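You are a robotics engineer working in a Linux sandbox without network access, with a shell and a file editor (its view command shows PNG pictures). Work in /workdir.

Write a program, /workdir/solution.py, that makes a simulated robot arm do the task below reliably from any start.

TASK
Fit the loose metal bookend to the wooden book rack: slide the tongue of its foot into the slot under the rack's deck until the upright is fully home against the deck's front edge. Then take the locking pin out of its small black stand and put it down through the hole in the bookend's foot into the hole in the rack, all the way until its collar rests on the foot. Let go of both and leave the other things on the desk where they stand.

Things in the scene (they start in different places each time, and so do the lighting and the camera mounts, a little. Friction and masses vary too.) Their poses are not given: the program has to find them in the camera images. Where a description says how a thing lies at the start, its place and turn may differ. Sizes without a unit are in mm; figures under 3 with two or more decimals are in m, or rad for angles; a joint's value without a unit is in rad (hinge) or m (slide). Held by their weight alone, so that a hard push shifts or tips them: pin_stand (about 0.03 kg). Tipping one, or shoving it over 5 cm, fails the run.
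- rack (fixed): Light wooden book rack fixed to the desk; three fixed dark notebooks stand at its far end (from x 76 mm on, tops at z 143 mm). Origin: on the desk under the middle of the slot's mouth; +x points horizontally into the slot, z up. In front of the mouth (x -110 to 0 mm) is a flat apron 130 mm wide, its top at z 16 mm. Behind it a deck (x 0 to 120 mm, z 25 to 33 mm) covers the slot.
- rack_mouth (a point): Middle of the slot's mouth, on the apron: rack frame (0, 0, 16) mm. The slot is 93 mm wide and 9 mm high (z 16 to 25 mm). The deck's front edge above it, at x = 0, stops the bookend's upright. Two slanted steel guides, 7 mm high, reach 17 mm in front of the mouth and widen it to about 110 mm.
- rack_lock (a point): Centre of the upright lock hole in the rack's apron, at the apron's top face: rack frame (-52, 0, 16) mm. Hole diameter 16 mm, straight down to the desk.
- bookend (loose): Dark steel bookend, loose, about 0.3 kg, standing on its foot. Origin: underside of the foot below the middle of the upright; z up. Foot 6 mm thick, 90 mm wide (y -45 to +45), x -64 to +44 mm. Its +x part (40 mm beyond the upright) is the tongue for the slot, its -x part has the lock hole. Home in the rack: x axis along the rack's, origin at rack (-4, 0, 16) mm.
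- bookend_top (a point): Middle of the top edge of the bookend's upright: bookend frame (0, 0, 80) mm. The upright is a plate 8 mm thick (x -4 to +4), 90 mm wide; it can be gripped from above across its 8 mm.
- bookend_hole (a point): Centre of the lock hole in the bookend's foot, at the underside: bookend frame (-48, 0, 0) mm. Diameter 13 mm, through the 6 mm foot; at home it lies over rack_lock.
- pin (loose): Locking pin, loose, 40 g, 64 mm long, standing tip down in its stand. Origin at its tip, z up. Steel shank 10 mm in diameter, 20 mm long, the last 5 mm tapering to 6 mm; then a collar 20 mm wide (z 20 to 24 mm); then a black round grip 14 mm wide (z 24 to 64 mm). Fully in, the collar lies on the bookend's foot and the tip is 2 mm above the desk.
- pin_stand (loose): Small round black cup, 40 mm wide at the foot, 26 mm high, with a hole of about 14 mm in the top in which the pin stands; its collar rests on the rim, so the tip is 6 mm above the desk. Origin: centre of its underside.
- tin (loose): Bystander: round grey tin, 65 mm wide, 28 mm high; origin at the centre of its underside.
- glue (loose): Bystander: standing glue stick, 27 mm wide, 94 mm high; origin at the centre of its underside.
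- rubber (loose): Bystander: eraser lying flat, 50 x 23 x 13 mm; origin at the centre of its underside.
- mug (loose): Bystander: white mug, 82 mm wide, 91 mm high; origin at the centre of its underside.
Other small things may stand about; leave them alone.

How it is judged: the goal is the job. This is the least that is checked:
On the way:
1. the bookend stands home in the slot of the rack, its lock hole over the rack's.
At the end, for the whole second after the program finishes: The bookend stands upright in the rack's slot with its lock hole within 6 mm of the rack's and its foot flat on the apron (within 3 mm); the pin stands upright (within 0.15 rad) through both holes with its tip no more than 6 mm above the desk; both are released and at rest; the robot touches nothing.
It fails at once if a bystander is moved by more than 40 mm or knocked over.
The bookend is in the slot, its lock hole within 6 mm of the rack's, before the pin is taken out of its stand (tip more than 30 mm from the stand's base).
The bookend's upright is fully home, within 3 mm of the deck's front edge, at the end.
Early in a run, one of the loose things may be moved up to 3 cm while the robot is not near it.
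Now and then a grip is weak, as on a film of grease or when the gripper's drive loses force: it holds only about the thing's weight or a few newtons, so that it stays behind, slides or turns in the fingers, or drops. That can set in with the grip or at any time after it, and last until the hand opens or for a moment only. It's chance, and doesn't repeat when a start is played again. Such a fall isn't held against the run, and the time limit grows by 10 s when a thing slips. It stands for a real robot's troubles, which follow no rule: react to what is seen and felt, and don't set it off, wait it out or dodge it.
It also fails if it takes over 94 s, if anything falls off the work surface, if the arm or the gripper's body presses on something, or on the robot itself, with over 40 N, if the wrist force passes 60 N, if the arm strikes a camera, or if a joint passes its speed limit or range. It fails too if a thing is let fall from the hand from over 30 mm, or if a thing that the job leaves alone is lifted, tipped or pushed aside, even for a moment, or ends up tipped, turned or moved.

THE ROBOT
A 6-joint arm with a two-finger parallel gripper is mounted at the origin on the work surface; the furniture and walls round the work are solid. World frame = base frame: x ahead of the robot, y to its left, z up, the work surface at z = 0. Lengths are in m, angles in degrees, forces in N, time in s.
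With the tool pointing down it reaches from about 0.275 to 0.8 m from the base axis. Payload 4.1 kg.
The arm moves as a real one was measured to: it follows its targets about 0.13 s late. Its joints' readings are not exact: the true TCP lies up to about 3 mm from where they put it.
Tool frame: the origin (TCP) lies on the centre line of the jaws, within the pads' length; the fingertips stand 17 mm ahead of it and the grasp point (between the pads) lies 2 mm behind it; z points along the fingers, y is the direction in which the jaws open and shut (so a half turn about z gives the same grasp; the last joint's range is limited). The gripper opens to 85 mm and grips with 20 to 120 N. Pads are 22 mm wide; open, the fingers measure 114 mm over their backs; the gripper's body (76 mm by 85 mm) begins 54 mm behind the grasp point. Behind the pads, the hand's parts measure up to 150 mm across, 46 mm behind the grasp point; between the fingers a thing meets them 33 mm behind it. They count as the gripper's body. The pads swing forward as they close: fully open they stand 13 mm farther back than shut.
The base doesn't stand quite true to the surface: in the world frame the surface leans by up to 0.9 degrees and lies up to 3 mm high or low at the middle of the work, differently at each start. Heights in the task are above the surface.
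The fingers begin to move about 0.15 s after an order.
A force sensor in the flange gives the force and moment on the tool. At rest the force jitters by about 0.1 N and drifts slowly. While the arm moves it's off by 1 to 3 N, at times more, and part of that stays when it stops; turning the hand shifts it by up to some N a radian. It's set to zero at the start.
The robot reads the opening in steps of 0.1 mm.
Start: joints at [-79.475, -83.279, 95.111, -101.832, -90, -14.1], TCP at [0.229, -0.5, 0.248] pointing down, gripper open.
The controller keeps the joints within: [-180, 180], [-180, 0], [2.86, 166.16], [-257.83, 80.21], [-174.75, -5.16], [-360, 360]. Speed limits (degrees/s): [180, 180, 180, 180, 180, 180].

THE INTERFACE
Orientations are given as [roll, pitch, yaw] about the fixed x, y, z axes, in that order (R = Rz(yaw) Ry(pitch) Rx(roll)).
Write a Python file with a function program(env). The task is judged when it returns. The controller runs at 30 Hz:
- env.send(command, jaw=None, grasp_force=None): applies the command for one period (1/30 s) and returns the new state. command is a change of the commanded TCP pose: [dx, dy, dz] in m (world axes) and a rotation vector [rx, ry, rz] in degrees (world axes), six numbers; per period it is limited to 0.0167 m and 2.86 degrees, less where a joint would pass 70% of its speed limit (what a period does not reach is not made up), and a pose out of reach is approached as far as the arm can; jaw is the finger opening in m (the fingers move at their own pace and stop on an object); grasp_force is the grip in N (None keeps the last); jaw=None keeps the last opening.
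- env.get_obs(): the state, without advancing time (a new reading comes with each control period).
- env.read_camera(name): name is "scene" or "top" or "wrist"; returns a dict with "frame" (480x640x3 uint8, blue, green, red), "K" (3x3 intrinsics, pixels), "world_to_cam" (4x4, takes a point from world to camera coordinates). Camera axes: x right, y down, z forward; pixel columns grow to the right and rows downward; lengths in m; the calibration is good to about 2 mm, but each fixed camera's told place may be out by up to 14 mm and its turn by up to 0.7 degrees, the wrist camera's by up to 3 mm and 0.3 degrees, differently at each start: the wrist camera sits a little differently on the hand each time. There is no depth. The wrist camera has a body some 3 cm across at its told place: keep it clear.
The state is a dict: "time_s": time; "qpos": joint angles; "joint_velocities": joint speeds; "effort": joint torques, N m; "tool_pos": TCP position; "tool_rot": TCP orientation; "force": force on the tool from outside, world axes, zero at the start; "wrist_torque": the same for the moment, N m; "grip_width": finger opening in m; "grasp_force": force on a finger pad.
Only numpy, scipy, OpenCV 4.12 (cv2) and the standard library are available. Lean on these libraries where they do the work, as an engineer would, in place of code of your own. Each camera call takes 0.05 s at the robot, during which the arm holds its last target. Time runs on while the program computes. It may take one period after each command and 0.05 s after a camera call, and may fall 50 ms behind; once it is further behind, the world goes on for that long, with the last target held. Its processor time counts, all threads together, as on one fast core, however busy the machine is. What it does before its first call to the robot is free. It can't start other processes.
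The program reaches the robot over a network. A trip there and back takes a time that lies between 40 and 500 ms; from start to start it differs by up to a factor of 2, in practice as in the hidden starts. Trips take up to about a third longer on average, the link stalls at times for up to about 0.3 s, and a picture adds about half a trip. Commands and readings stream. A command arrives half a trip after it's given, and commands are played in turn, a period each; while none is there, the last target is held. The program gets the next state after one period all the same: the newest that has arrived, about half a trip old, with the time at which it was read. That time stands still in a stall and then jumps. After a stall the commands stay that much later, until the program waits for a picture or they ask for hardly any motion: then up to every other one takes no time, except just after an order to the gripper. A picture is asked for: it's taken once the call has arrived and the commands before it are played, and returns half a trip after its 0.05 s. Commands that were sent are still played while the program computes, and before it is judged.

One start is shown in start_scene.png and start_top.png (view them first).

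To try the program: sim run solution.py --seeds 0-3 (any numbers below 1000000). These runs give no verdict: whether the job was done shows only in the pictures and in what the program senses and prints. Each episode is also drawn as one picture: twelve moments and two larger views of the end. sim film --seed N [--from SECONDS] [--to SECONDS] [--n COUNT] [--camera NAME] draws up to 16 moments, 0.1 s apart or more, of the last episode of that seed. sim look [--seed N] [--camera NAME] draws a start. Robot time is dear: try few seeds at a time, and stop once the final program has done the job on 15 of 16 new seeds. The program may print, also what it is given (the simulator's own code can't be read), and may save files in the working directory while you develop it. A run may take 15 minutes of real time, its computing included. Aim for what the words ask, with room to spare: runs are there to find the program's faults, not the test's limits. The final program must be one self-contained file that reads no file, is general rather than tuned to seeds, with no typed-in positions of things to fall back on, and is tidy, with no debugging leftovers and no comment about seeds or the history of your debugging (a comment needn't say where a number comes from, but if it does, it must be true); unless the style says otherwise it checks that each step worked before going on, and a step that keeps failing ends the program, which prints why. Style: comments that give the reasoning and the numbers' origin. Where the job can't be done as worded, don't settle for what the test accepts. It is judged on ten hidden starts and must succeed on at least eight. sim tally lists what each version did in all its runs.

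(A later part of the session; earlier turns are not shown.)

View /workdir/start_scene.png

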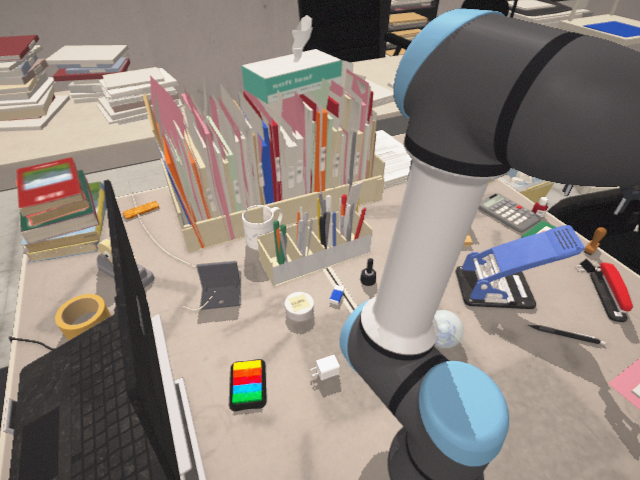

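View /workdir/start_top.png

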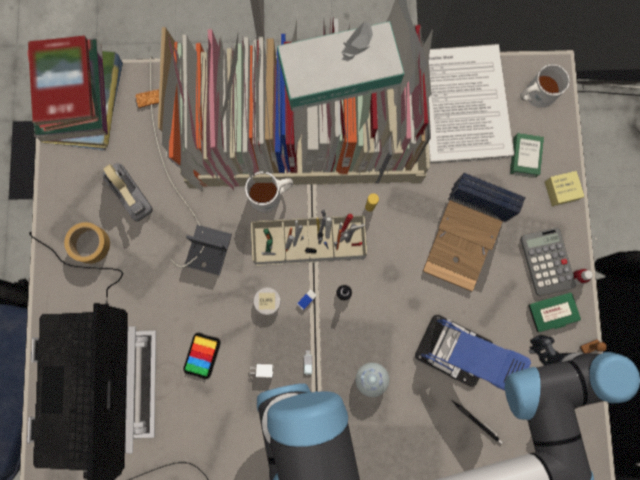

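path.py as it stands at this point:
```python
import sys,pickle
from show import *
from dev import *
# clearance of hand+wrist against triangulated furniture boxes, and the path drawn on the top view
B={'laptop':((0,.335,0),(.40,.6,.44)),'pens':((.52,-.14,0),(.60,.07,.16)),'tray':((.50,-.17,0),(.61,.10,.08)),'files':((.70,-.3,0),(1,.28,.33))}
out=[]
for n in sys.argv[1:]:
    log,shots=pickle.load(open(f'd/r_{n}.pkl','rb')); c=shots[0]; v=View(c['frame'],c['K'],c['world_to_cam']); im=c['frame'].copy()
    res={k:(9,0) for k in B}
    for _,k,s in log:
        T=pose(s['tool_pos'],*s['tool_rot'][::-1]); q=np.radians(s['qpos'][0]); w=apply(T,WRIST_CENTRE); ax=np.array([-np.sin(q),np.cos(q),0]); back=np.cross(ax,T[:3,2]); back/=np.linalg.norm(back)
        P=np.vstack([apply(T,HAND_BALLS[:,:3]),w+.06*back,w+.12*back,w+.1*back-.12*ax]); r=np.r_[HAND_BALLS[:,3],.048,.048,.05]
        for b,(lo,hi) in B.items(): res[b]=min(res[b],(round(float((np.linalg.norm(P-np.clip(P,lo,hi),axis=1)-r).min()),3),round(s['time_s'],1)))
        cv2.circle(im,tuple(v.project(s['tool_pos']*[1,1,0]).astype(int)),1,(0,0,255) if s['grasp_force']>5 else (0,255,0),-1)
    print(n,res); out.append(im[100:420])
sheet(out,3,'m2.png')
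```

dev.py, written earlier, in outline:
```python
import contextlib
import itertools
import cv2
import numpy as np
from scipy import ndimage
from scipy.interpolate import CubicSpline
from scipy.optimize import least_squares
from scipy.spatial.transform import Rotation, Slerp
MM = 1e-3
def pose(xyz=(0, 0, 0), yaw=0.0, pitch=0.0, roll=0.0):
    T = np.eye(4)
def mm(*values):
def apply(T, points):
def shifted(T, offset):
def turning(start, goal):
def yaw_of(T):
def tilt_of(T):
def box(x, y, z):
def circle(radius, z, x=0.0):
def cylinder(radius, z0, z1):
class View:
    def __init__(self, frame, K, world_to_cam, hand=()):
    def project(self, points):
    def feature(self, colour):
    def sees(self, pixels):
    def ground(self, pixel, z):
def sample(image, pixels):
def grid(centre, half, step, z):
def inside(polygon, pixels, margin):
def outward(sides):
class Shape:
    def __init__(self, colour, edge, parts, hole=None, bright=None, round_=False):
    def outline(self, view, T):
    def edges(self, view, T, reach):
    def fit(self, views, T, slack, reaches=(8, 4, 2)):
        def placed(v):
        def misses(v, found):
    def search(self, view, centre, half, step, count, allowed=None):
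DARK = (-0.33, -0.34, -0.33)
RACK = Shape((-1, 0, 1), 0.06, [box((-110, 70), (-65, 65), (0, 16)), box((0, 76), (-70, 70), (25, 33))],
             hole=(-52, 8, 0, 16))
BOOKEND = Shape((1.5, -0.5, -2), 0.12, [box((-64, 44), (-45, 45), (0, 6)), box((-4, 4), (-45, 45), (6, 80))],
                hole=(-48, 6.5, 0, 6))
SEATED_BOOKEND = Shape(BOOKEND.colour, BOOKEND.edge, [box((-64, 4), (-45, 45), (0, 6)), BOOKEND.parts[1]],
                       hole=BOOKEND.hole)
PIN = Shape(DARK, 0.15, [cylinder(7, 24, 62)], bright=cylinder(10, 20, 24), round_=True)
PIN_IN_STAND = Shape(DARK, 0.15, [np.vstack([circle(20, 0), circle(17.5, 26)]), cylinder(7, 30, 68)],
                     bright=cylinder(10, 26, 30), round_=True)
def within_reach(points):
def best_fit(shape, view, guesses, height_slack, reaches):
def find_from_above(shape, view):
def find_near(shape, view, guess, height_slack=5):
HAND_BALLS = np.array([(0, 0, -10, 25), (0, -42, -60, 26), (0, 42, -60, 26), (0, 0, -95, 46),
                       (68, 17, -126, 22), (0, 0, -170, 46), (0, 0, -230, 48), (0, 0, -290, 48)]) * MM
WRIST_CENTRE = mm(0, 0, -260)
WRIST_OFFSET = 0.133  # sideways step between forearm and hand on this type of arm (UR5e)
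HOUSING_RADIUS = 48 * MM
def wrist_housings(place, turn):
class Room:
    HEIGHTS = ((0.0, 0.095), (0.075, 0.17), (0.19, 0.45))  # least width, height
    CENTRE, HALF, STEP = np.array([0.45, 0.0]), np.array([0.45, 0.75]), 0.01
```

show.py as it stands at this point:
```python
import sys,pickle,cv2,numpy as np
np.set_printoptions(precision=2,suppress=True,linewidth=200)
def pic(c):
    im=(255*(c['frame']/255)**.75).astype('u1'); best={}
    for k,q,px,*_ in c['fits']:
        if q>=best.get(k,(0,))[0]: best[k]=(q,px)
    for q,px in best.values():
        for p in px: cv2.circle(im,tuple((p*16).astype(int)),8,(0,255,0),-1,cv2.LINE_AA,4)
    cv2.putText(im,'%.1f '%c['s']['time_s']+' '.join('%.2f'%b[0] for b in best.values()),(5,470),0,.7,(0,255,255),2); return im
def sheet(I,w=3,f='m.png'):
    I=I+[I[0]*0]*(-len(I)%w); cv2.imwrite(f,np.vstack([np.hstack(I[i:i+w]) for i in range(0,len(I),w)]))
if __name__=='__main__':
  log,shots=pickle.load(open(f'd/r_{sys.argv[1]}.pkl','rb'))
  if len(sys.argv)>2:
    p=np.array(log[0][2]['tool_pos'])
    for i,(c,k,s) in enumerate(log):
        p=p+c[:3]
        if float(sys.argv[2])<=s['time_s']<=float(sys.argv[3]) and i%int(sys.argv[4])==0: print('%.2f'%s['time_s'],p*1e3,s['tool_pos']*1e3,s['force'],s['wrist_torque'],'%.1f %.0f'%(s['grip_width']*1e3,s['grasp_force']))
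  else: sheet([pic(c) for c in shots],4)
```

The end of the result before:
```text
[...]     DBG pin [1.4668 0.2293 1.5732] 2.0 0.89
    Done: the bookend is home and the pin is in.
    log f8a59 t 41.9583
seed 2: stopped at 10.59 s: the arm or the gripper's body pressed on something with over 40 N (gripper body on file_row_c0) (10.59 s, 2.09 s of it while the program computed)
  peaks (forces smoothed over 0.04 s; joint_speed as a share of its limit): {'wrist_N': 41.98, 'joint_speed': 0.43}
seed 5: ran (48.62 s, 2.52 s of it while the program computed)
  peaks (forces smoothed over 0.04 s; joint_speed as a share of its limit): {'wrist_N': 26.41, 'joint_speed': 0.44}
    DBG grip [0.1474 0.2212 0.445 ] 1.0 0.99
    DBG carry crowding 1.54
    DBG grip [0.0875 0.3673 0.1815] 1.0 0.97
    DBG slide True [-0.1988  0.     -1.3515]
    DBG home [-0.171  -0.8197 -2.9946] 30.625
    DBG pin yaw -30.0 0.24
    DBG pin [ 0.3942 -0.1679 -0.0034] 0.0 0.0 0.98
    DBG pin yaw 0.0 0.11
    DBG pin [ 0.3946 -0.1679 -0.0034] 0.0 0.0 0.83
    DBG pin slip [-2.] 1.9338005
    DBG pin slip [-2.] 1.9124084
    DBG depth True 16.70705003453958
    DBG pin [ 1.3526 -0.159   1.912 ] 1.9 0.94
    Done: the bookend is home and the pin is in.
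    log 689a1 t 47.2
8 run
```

```bash
cd /workdir; ls d/r_*; cp $(ls -t pics/film_*_2.png | head -1) f.png; python3 path.py 76d26 3595d 9de24 971af 66cbd f8a59 689a1
cat > t6.py <<'E'
from dev import *
from show import *
import glob
out=[]
for n in '76d26 3595d 9de24 971af 66cbd f8a59 689a1 6f430'.split():
    log,sh=pickle.load(open(f'd/r_{n}.pkl','rb')); c=sh[0]; v=View(c['frame'],c['K'],c['world_to_cam'])
    F=np.array([s['wrist_torque'] for _,_,s in log]); t=np.array([s['time_s'] for _,_,s in log]); j=np.linalg.norm(F[3:]-F[:-3],axis=1)>0.35; print(n,'jolts',sorted(set(t[3:][j].round(0).tolist())))
    r=Room(v,[apply(find_from_above(S,v)[0],p) for S in (RACK,BOOKEND,PIN_IN_STAND) for p in S.parts])
    h=((r.distance==0)*np.arange(55)).max(2)[::-1,::-1]; out.append(cv2.resize(cv2.applyColorMap((h*5.5).astype('u1'),cv2.COLORMAP_JET),(640,384),interpolation=0))
    out.append(pic(sh[3])[:384])
sheet(out,4)
E
python3 t6.py
```

View /workdir/f.png

View /workdir/m.png

View /workdir/m2.png

```text
d/r_08ec1.pkl
d/r_3595d.pkl
d/r_4556f.pkl
d/r_66cbd.pkl
d/r_689a1.pkl
d/r_6f430.pkl
d/r_76d26.pkl
d/r_971af.pkl
d/r_9de24.pkl
d/r_ca8ab.pkl
d/r_f8a59.pkl
76d26 {'laptop': (-0.026, 12.4), 'pens': (0.026, 18.1), 'tray': (0.08, 18.0), 'files': (0.142, 17.6)}
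3595d {'laptop': (0.047, 10.4), 'pens': (0.015, 33.6), 'tray': (0.008, 34.9), 'files': (0.036, 8.9)}
9de24 {'laptop': (0.066, 8.6), 'pens': (0.012, 32.9), 'tray': (0.012, 34.0), 'files': (0.058, 8.7)}
971af {'laptop': (0.017, 11.7), 'pens': (0.021, 16.8), 'tray': (0.032, 32.7), 'files': (0.121, 5.1)}
66cbd {'laptop': (0.065, 8.9), 'pens': (0.044, 7.3), 'tray': (0.089, 17.3), 'files': (0.118, 6.9)}
f8a59 {'laptop': (0.112, 8.3), 'pens': (0.019, 15.9), 'tray': (0.058, 11.5), 'files': (0.13, 24.4)}
689a1 {'laptop': (0.083, 10.7), 'pens': (0.047, 8.3), 'tray': (0.054, 33.8), 'files': (0.065, 9.3)}
76d26 jolts [14.0, 15.0, 24.0, 28.0, 29.0, 37.0, 44.0]
3595d jolts [14.0, 22.0, 23.0, 26.0, 27.0, 42.0]
9de24 jolts [21.0, 25.0, 26.0, 43.0]
971af jolts [13.0, 14.0, 22.0, 23.0, 26.0, 27.0, 42.0, 43.0]
66cbd jolts [13.0, 14.0, 21.0, 22.0, 26.0, 27.0, 39.0, 46.0]
f8a59 jolts [15.0, 20.0, 24.0, 25.0, 39.0]
689a1 jolts [14.0, 23.0, 24.0, 27.0, 28.0, 44.0]
6f430 jolts [14.0, 24.0, 29.0, 30.0, 49.0]
```

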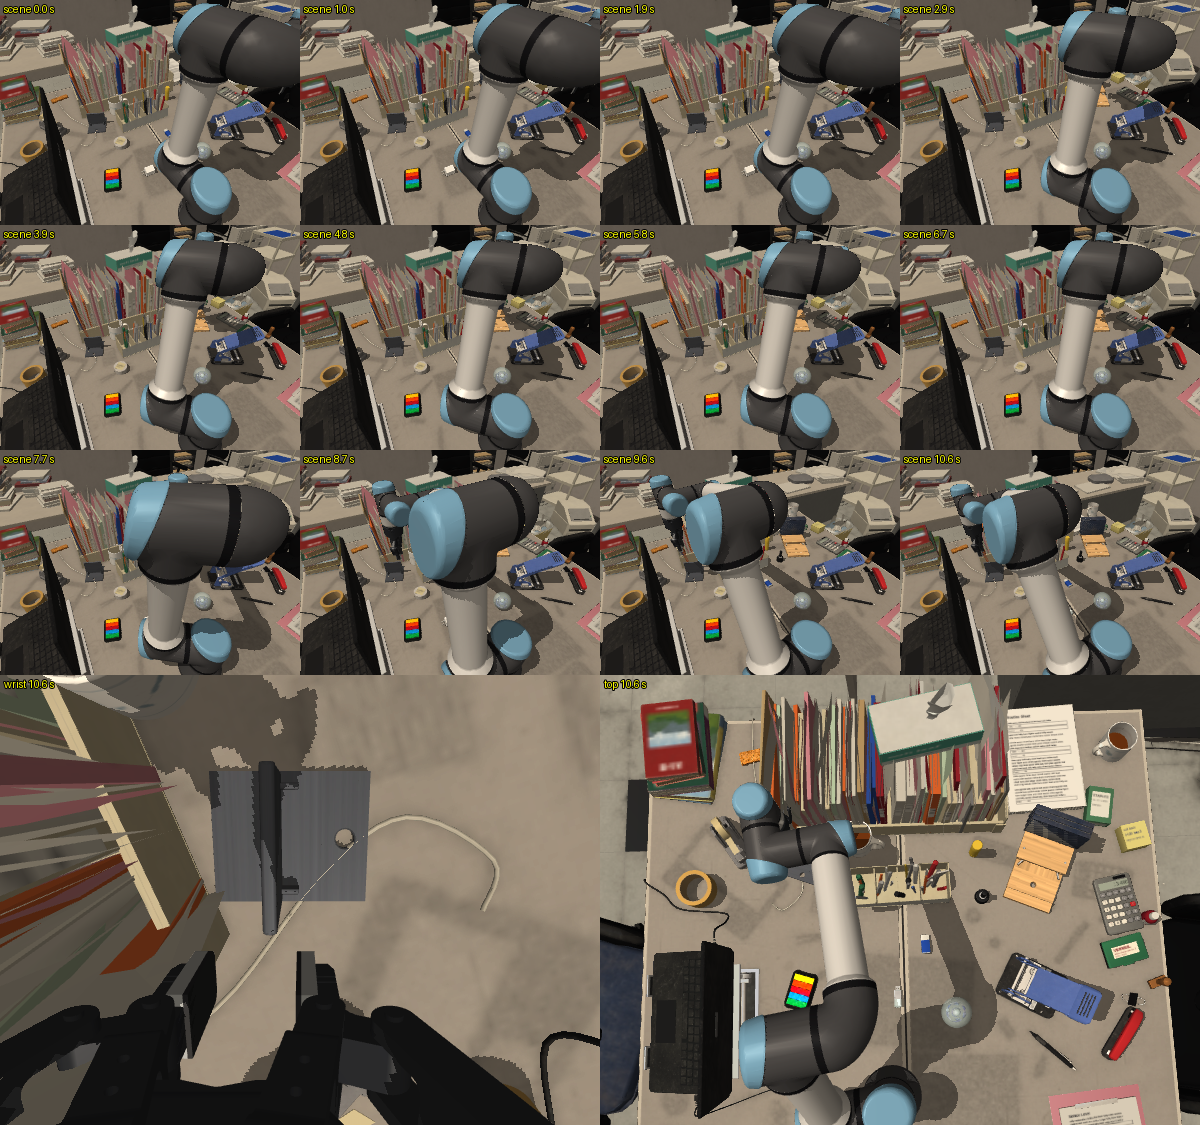

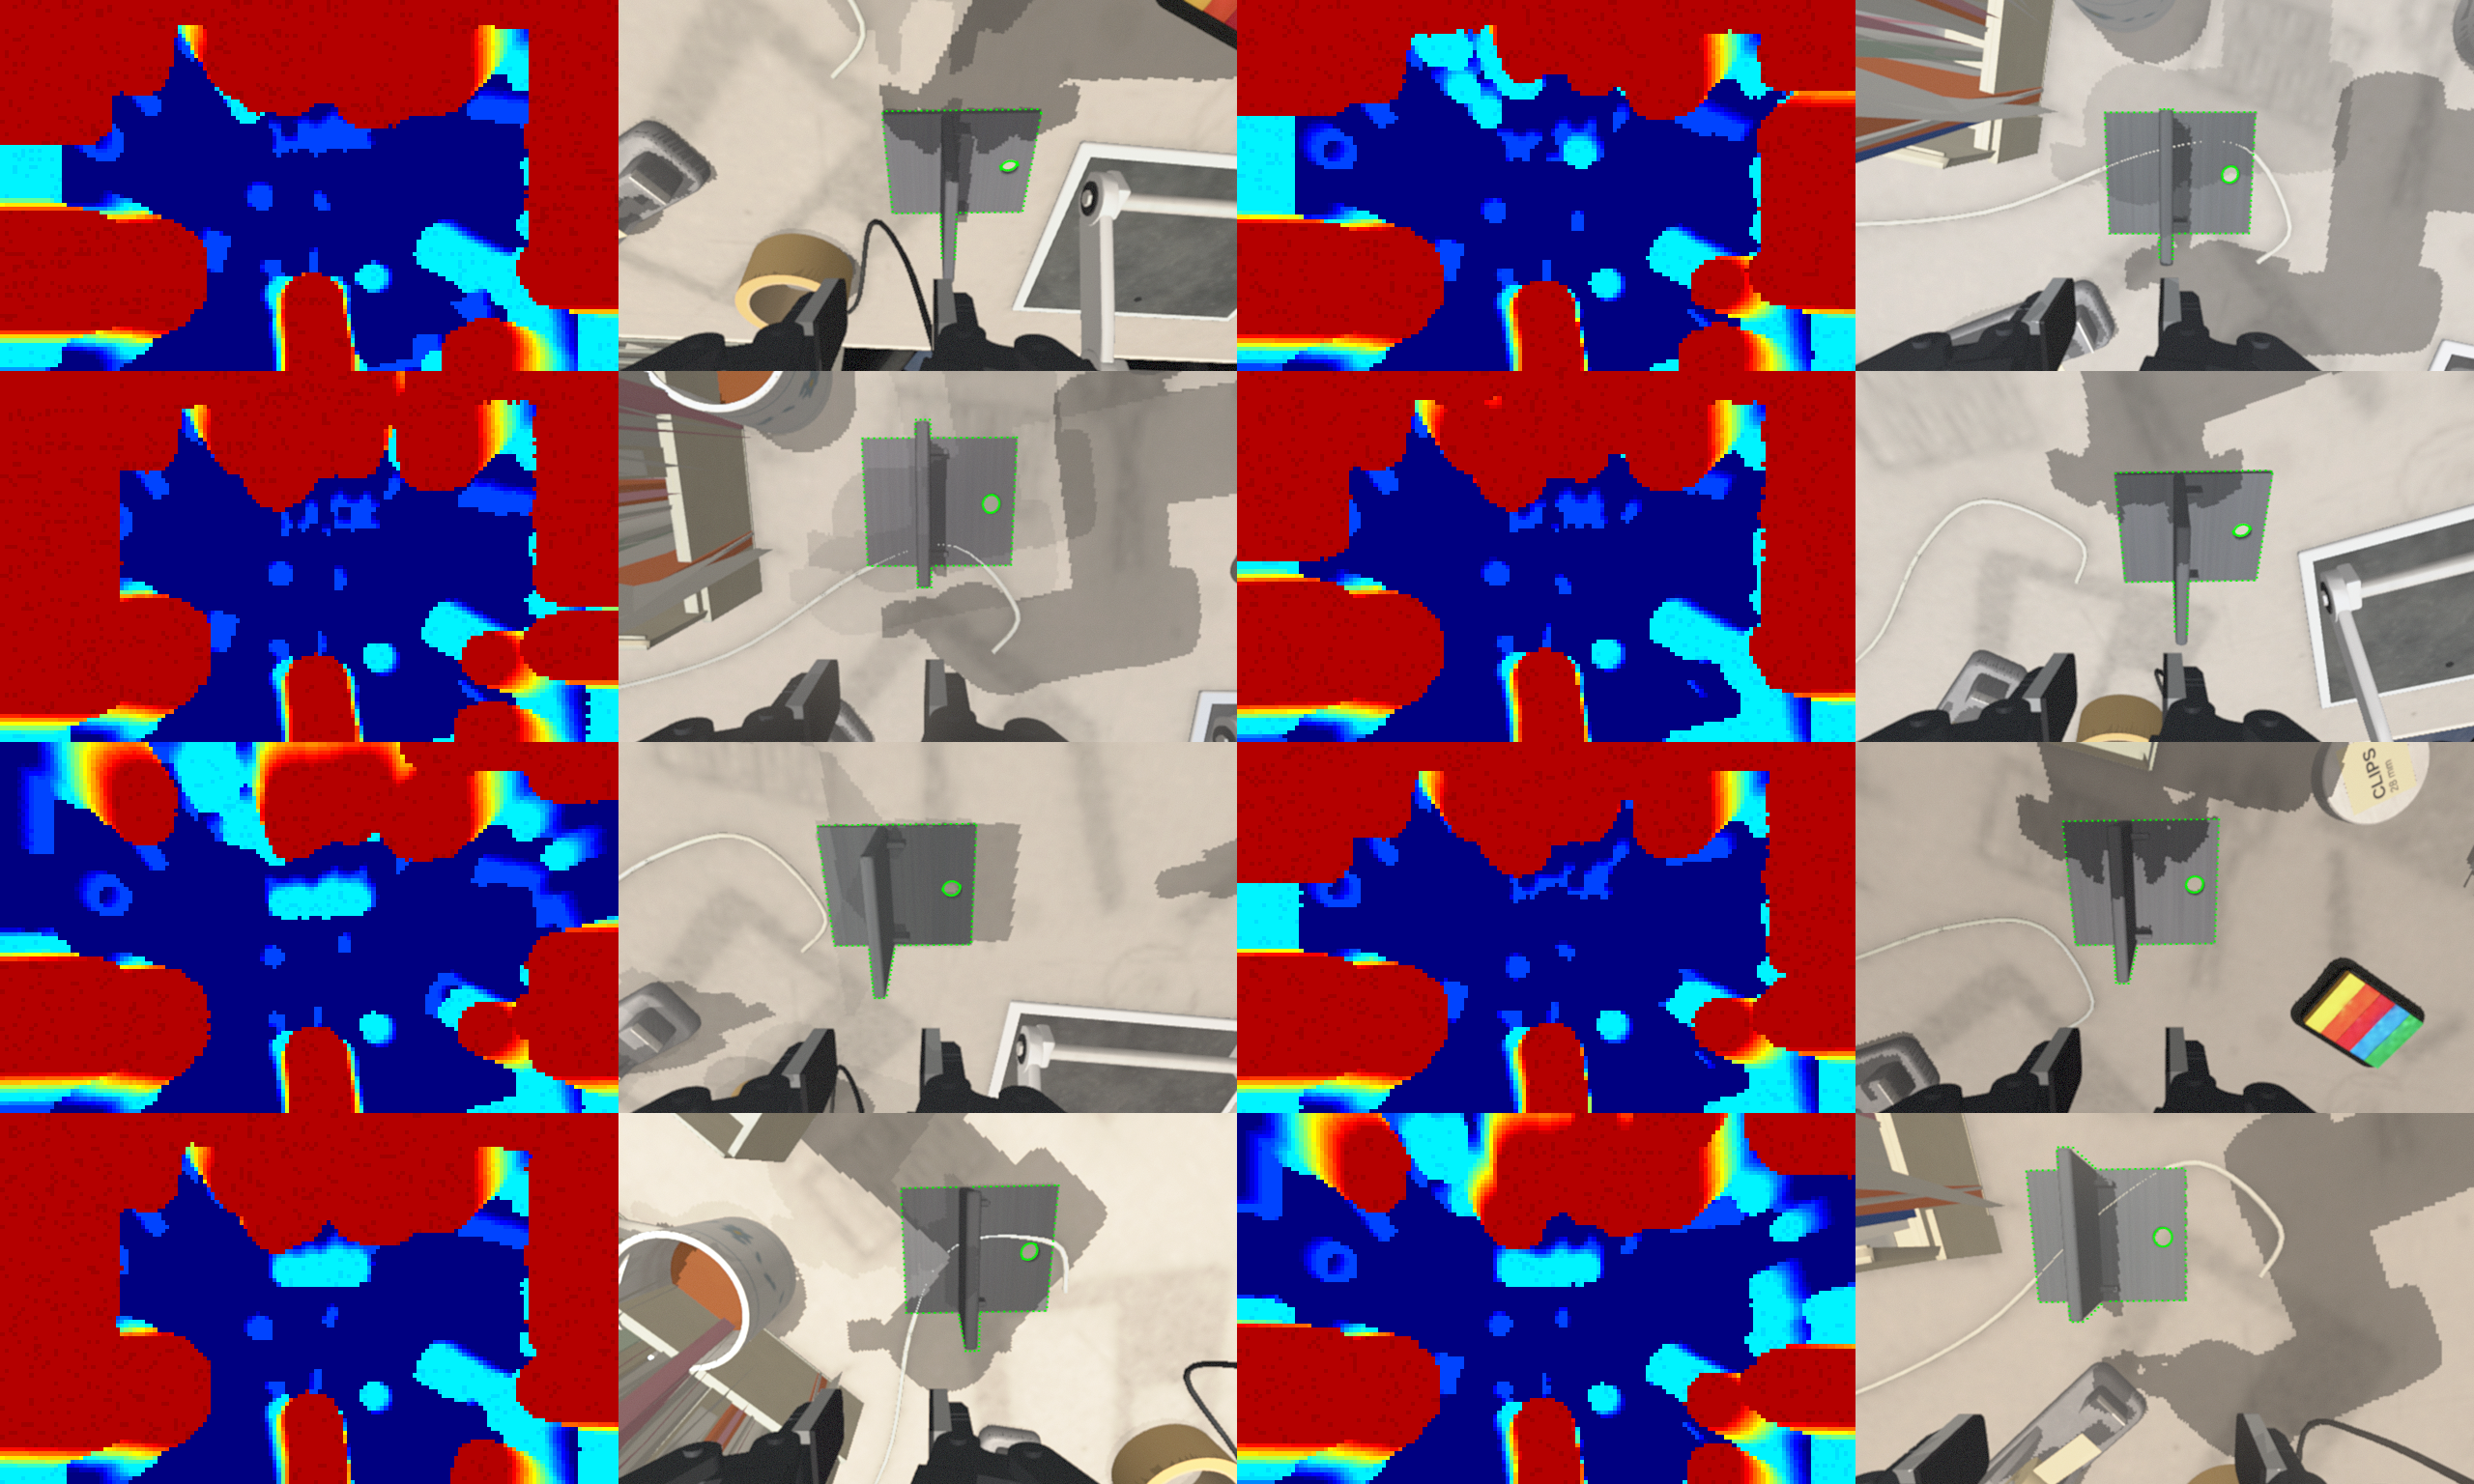

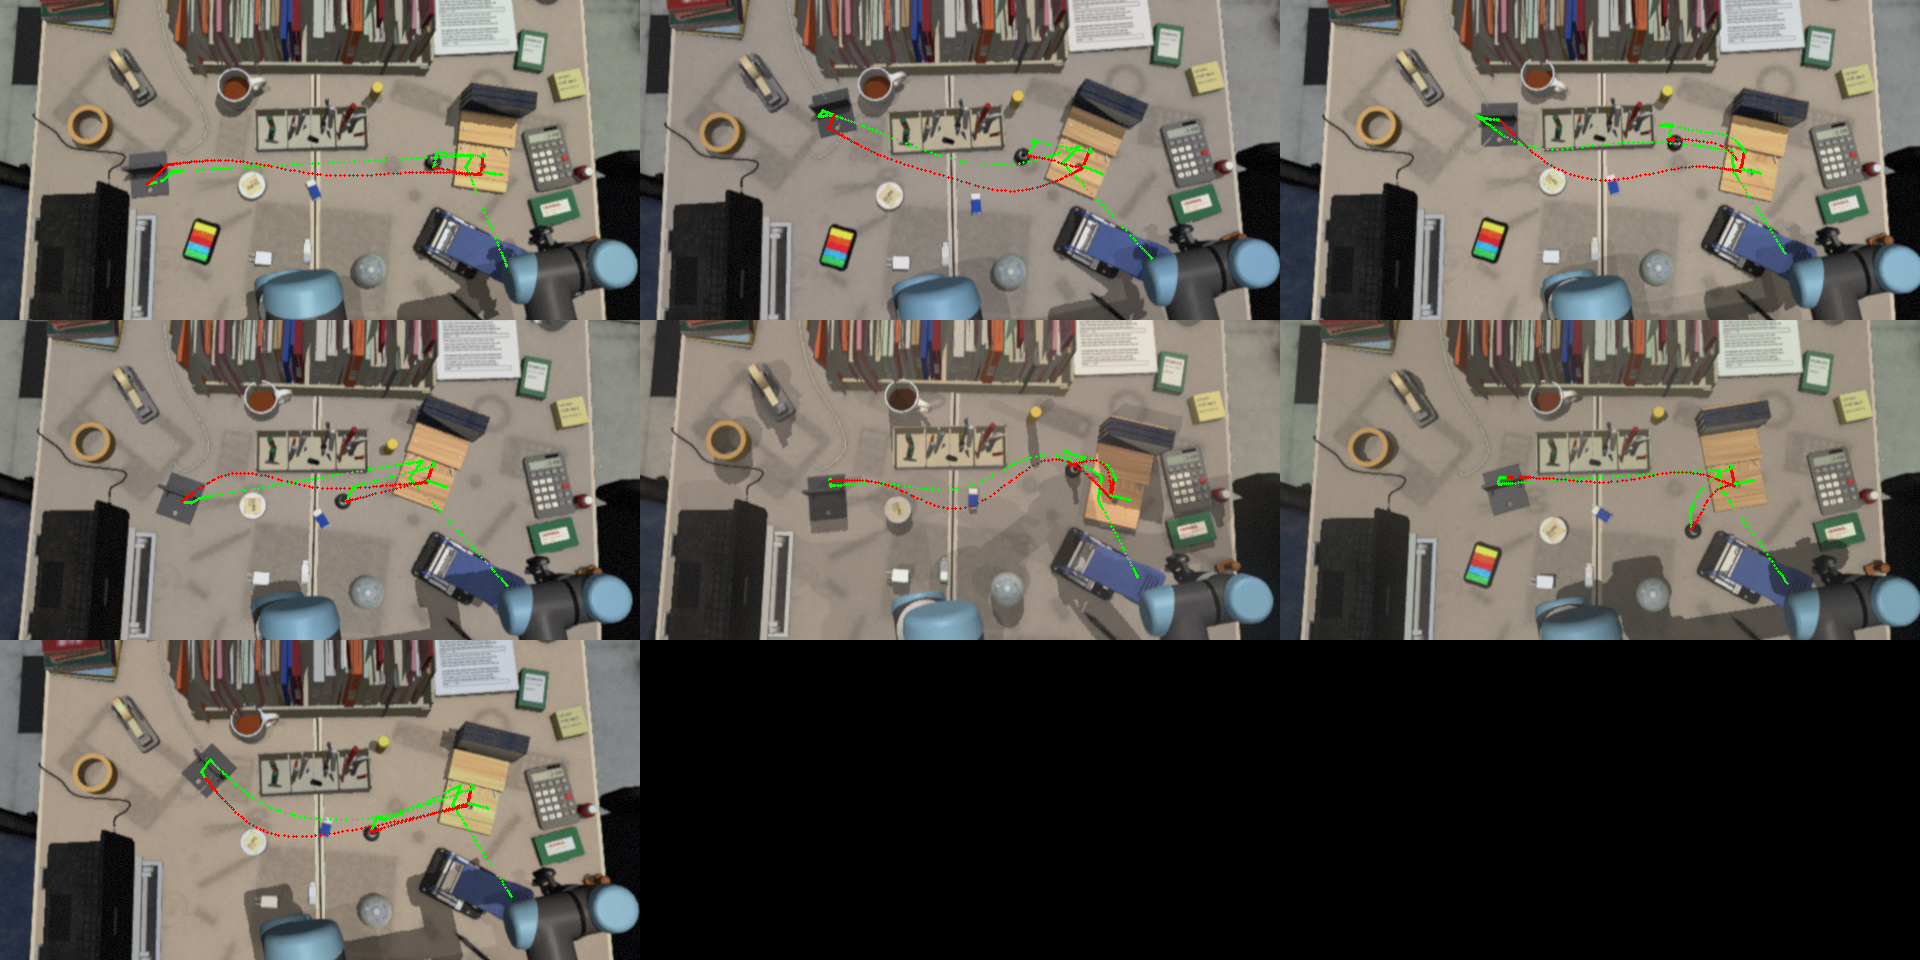

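```bash
cd /workdir; cat vis.py arm.py job.py > p2.py; cat >> p2.py <<'E'
import pickle
def program(env):
    arm=Arm(env); out=[dict(env.read_camera('top'))]
    for p,yaw,lean in [((.30,-.33,.28),-90,0),((.42,-.33,.28),-90,0),((.50,-.08,.28),-90,0),((.62,-.0,.36),-90,0),((.62,.16,.36),-90,0),((.56,.25,.24),-90,0),((.52,.12,.28),-90,55),((.40,.12,.28),-90,55)]:
        arm.move(hand(p,yaw,lean)); arm.settle(); out.append(dict(env.read_camera('wrist')))
    pickle.dump(out,open('d/p2.pkl','wb'))
E
sim run p2.py --seeds 2
cat > t7.py <<'E'
from dev import *
from show import *
D=pickle.load(open('d/p2.pkl','rb')); V=[View(c['frame'],c['K'],c['world_to_cam']) for c in D]
T,q=find_near(BOOKEND,V[6],pose((.6,.22,0))); print(T[:3,3]*1e3,yaw_of(T),q)
B=eval(open('boxes.txt').read()); out=[]
for c,v in zip(D,V):
    im=(255*(c['frame']/255)**.7).astype('u1')
    for b in B:
        P=box(*b)
        for i in range(8):
            for j in (1,2,4):
                if not i&j:
                    L=np.linspace(P[i],P[i|j],150); L=L[(L@v.P[2,:3]+v.P[2,3])>.02]
                    for u in v.project(L): cv2.circle(im,tuple(u.astype(int)),0,(0,255,0) if i&1 else (0,0,255),-1)
    out.append(im)
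sheet(out,3)
E
echo "[((0,400),(335,600),(0,440)),((500,610),(-170,100),(0,80)),((520,600),(-140,70),(0,160)),((710,1000),(-300,280),(0,330)),((170,350),(-520,-280),(0,170))]" > boxes.txt; python3 t7.py
```

View /workdir/m.png

```text
seed 2: ran (13.53 s)
  peaks (forces smoothed over 0.04 s; joint_speed as a share of its limit): {'wrist_N': 1.13, 'joint_speed': 0.4}
seed 2 drawn, picture: /workdir/pics/film_24_2.png
1 run
[628.03 215.62   0.53] -19.620073557829365 0.7945377230644226
```

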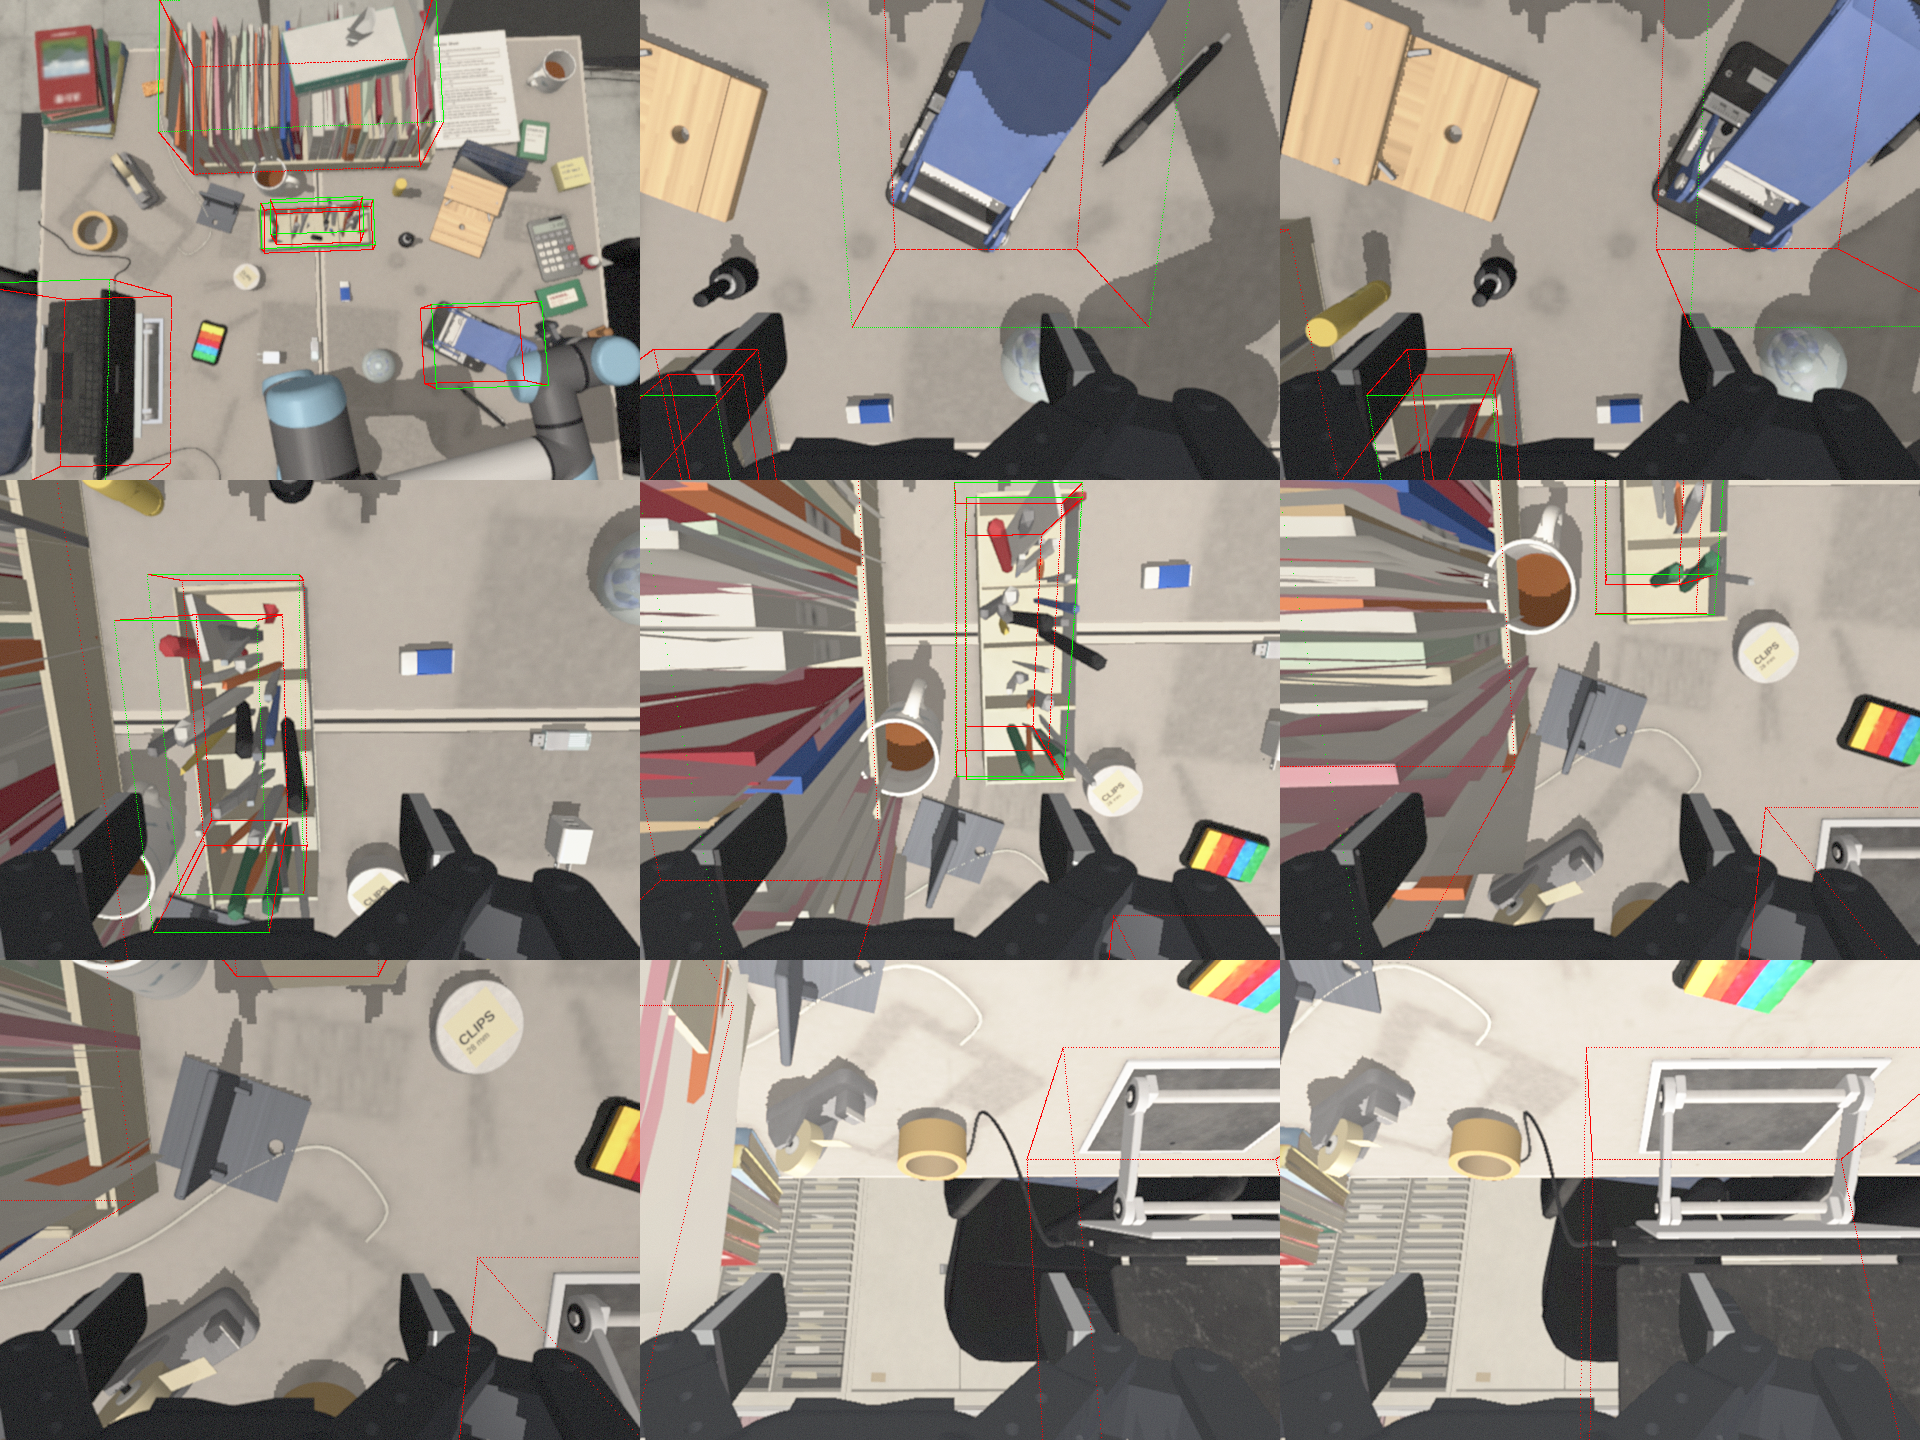

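```bash
cd /workdir; cat > t8.py <<'E'
from dev import *
from show import *
D=pickle.load(open('d/p2.pkl','rb')); V=[View(c['frame'],c['K'],c['world_to_cam']) for c in D]
def loc(p): return V[p[1]//480*3+p[0]//640],np.array([p[0]%640,p[1]%480],float)
for n,a,b in [('lapcorner',(1115,1268),(1622,1268)),('plug',(1103,1243),(1613,1243)),('plate',(1080,1223),(1637,1222)),('blackpen',(298,808),(1098,662)),('redpen',(168,645),(996,526)),('greypen',(1093,780),(1748,580)),('redsmall',(271,610),(1083,496)),('traycorner',(1074,779),(1726,620)),('traycorner2',(987,785),(1626,622)),('tc3',(175,588),(975,495)),('rail',(1513,752),(95,1163)),('pink',(1535,668),(140,1040)),('punch',(958,72),(1758,95)),('disp',(1570,855),(200,1325))]:
    (u,p),(v,q)=loc(a),loc(b); X=cv2.triangulatePoints(u.P,v.P,p,q)[:,0]; X=X[:3]/X[3]; print(n,X*1e3,u.project(X)-p)
E
python3 t8.py; python3 show.py 66cbd; python3 show.py 66cbd 12 22 6
```

```text
lapcorner [365.8  360.03 222.66] [-0.   -0.01]
plug [373.7  361.03 199.24] [-0.   -0.01]
plate [333.86 567.8  116.16] [ 0.  -0.5]
blackpen [499.27 -25.78 160.91] [-1.12 -1.23]
redpen [ 577.95 -124.97  141.22] [-0.28 -0.44]
greypen [494.1   73.7  152.21] [-0.9  -0.07]
redsmall [ 514.27 -145.61  139.71] [-0.21 -0.31]
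traycorner [487.9  104.95  76.04] [0.2  0.02]
traycorner2 [580.27 106.3   88.07] [-1.58  0.01]
tc3 [ 592.13 -160.79   76.05] [-0.14 -0.24]
rail [690.96 230.24  91.46] [-0.16  0.31]
pink [671.32 152.38  49.9 ] [ 1.05 -1.12]
punch [ 287.68 -427.84   73.4 ] [-1.73 11.54]
disp [640.07 363.02  65.  ] [-0.2   1.75]
12.18 [443.63 258.71  68.55] [443.72 258.73  86.71] [0.73 1.5  1.01] [-0.48 -0.04 -0.01] 32.0 0
12.38 [443.63 258.71  61.41] [443.63 258.7   70.08] [0.09 0.5  0.05] [-0.48 -0.05 -0.01] 32.0 0
12.57 [443.63 258.71  61.41] [443.55 258.69  62.19] [-0.52  0.38  0.93] [-0.49 -0.05 -0.01] 32.0 0
12.78 [443.63 258.71  61.41] [443.63 258.71  61.42] [-0.23  0.39  0.93] [-0.47 -0.06 -0.01] 32.0 0
12.98 [443.63 258.71  61.41] [443.64 258.71  61.41] [-0.4   0.4   1.39] [-0.47 -0.06 -0.  ] 26.0 0
13.18 [443.63 258.71  61.41] [443.71 258.75  61.59] [-1.22 -0.06  5.56] [-0.33  0.62  0.06] 7.0 79
13.38 [443.63 258.71  63.17] [443.72 258.75  61.6 ] [-1.12 -0.38  5.4 ] [-0.34  0.62  0.05] 7.0 79
13.57 [443.63 258.71  73.41] [443.36 258.62  62.99] [-1.4  -0.45 -3.47] [-0.75 -0.11  0.01] 7.0 78
13.78 [443.63 258.71  73.41] [443.56 258.67  72.08] [-0.7   0.38 -2.82] [-0.69 -0.12 -0.02] 7.0 78
14.24 [443.63 258.71  73.84] [443.44 258.63  73.15] [-1.91  1.59 -3.48] [-0.72 -0.14 -0.02] 7.0 78
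14.43 [443.63 258.71  93.09] [443.34 258.61  73.87] [-1.77  0.76 -3.92] [-0.74 -0.13 -0.01] 7.0 78
14.64 [443.63 258.71 130.27] [443.35 258.6   91.46] [-0.81 -0.5  -4.47] [-0.74 -0.1  -0.01] 7.0 78
14.83 [443.63 258.71 163.61] [443.65 258.66 125.23] [ 0.39 -0.56 -4.02] [-0.7 -0.1 -0. ] 7.0 78
15.04 [443.65 258.54 174.  ] [443.77 258.69 160.23] [ 0.45 -0.36 -2.43] [-0.67 -0.09  0.  ] 7.0 78
15.24 [444.35 250.4  174.  ] [443.66 258.25 172.96] [-0.25  0.94 -2.3 ] [-0.63 -0.08 -0.  ] 7.0 78
15.44 [445.95 230.31 174.  ] [444.14 250.75 173.69] [-0.51  0.2  -3.05] [-0.64 -0.1  -0.01] 7.0 78
15.64 [447.49 198.83 174.  ] [445.69 231.61 173.7 ] [ 0.53  0.65 -3.87] [-0.65 -0.09 -0.01] 7.0 78
15.84 [445.9  157.03 174.  ] [447.26 201.05 173.74] [-0.71  0.41 -1.72] [-0.66 -0.09 -0.02] 7.0 78
16.03 [435.07 107.51 174.  ] [446.09 161.96 173.76] [-1.03  2.11 -2.88] [-0.68 -0.14 -0.04] 7.0 78
16.23 [412.57  53.53 174.  ] [436.49 113.19 173.81] [ 0.52  0.94 -2.33] [-0.69 -0.14 -0.04] 7.0 78
16.44 [388.6  -5.9 174. ] [414.56  57.22 173.88] [-1.37  1.59 -3.8 ] [-0.69 -0.06 -0.02] 7.0 78
16.64 [383.17 -72.25 174.  ] [391.35  -1.68 173.88] [-1.03  3.55 -3.62] [-0.67  0.1   0.02] 7.0 78
16.83 [ 412.99 -133.9   174.  ] [384.78 -63.97 173.99] [-3.09  1.58 -1.53] [-0.76  0.24  0.05] 7.0 78
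17.03 [ 455.67 -187.67  174.  ] [ 409.59 -126.14  174.38] [ 0.08  0.62 -2.36] [-0.77  0.13  0.02] 7.0 78
17.24 [ 494.99 -240.56  174.  ] [ 452.25 -183.2   174.36] [ 0.15  2.   -3.19] [-0.74  0.05 -0.01] 7.0 78
17.43 [ 514.81 -296.7   174.  ] [ 490.05 -233.93  174.19] [-2.68  2.66 -5.53] [-0.72 -0.06 -0.04] 7.0 78
17.63 [ 499.42 -346.82  174.  ] [ 512.28 -289.49  173.85] [ 2.15 -1.22 -3.99] [-0.72 -0.16 -0.06] 6.8 84
17.84 [ 472.1 -382.8  174. ] [ 500.53 -342.53  173.56] [ 0.52  0.33 -2.49] [-0.85  0.07 -0.02] 6.8 84
18.03 [ 447.54 -408.39  174.  ] [ 476.45 -377.31  173.63] [ 0.18  0.81 -2.26] [-0.78  0.1  -0.01] 6.8 84
18.24 [ 430.26 -425.11  174.  ] [ 450.52 -405.29  173.66] [-0.67  1.25 -3.63] [-0.77  0.17  0.01] 6.8 84
18.43 [ 421.32 -433.59  174.  ] [ 432.94 -422.44  173.68] [-1.6   0.62 -3.27] [-0.77  0.16  0.01] 6.8 84
18.63 [ 420.2  -434.66  174.  ] [ 422.59 -432.26  173.68] [-0.74  0.32 -2.91] [-0.76  0.21  0.  ] 6.8 84
18.84 [ 420.2  -434.66  174.  ] [ 420.2  -434.5   173.69] [-0.2   0.34 -2.81] [-0.71  0.14 -0.  ] 6.8 84
19.32 [ 420.2  -434.66  170.18] [ 420.12 -434.57  173.67] [ 0.13  0.45 -2.33] [-0.7   0.13 -0.  ] 6.8 84
19.52 [ 420.2  -434.66  156.57] [ 420.16 -434.63  169.74] [-0.7   0.07 -2.53] [-0.71  0.13 -0.  ] 6.8 84
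19.72 [ 420.2  -434.66  136.46] [ 420.16 -434.64  157.27] [-0.02  0.94 -2.04] [-0.7   0.12 -0.01] 6.8 84
19.91 [ 420.2  -434.66  114.97] [ 420.15 -434.63  138.67] [ 1.09  0.57 -3.12] [-0.68  0.14 -0.  ] 6.8 84
20.11 [ 420.2  -434.66   97.55] [ 420.12 -434.58  117.33] [-0.25 -0.4  -1.32] [-0.7   0.13  0.  ] 6.8 84
20.32 [ 420.2  -434.66   88.62] [ 420.09 -434.51   98.79] [-1.26  0.36 -3.03] [-0.71  0.12 -0.01] 6.8 84
20.52 [ 420.2  -434.66   88.01] [ 420.06 -434.47   89.21] [-0.14  1.06 -2.18] [-0.72  0.16 -0.  ] 6.8 84
20.72 [ 420.2  -434.66   88.01] [ 420.09 -434.52   87.76] [-0.28  0.31 -1.96] [-0.71  0.14 -0.01] 6.8 84
20.91 [ 420.2  -434.66   87.21] [ 420.1  -434.53   87.72] [-0.57  0.01 -1.93] [-0.71  0.14  0.01] 6.8 84
21.12 [ 420.2  -434.66   85.61] [ 420.1  -434.54   87.  ] [-1.14  0.58 -1.46] [-0.73  0.13 -0.  ] 6.8 84
21.32 [ 420.2  -434.66   84.01] [ 420.1  -434.53   85.45] [-0.99 -0.01 -2.42] [-0.7   0.13 -0.  ] 6.8 84
21.51 [ 420.2  -434.66   84.3 ] [ 420.26 -434.61   84.22] [0.76 2.01 4.64] [ 0.04  0.09 -0.1 ] 6.8 85
21.71 [ 420.2  -434.66   84.3 ] [ 420.32 -434.68   84.18] [-0.22  1.36  3.65] [-0.09  0.39 -0.05] 6.8 85
21.91 [ 420.79 -434.78   84.3 ] [ 420.19 -434.66   84.31] [-0.42  0.09  0.86] [-0.46  0.24 -0.01] 6.8 84
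```

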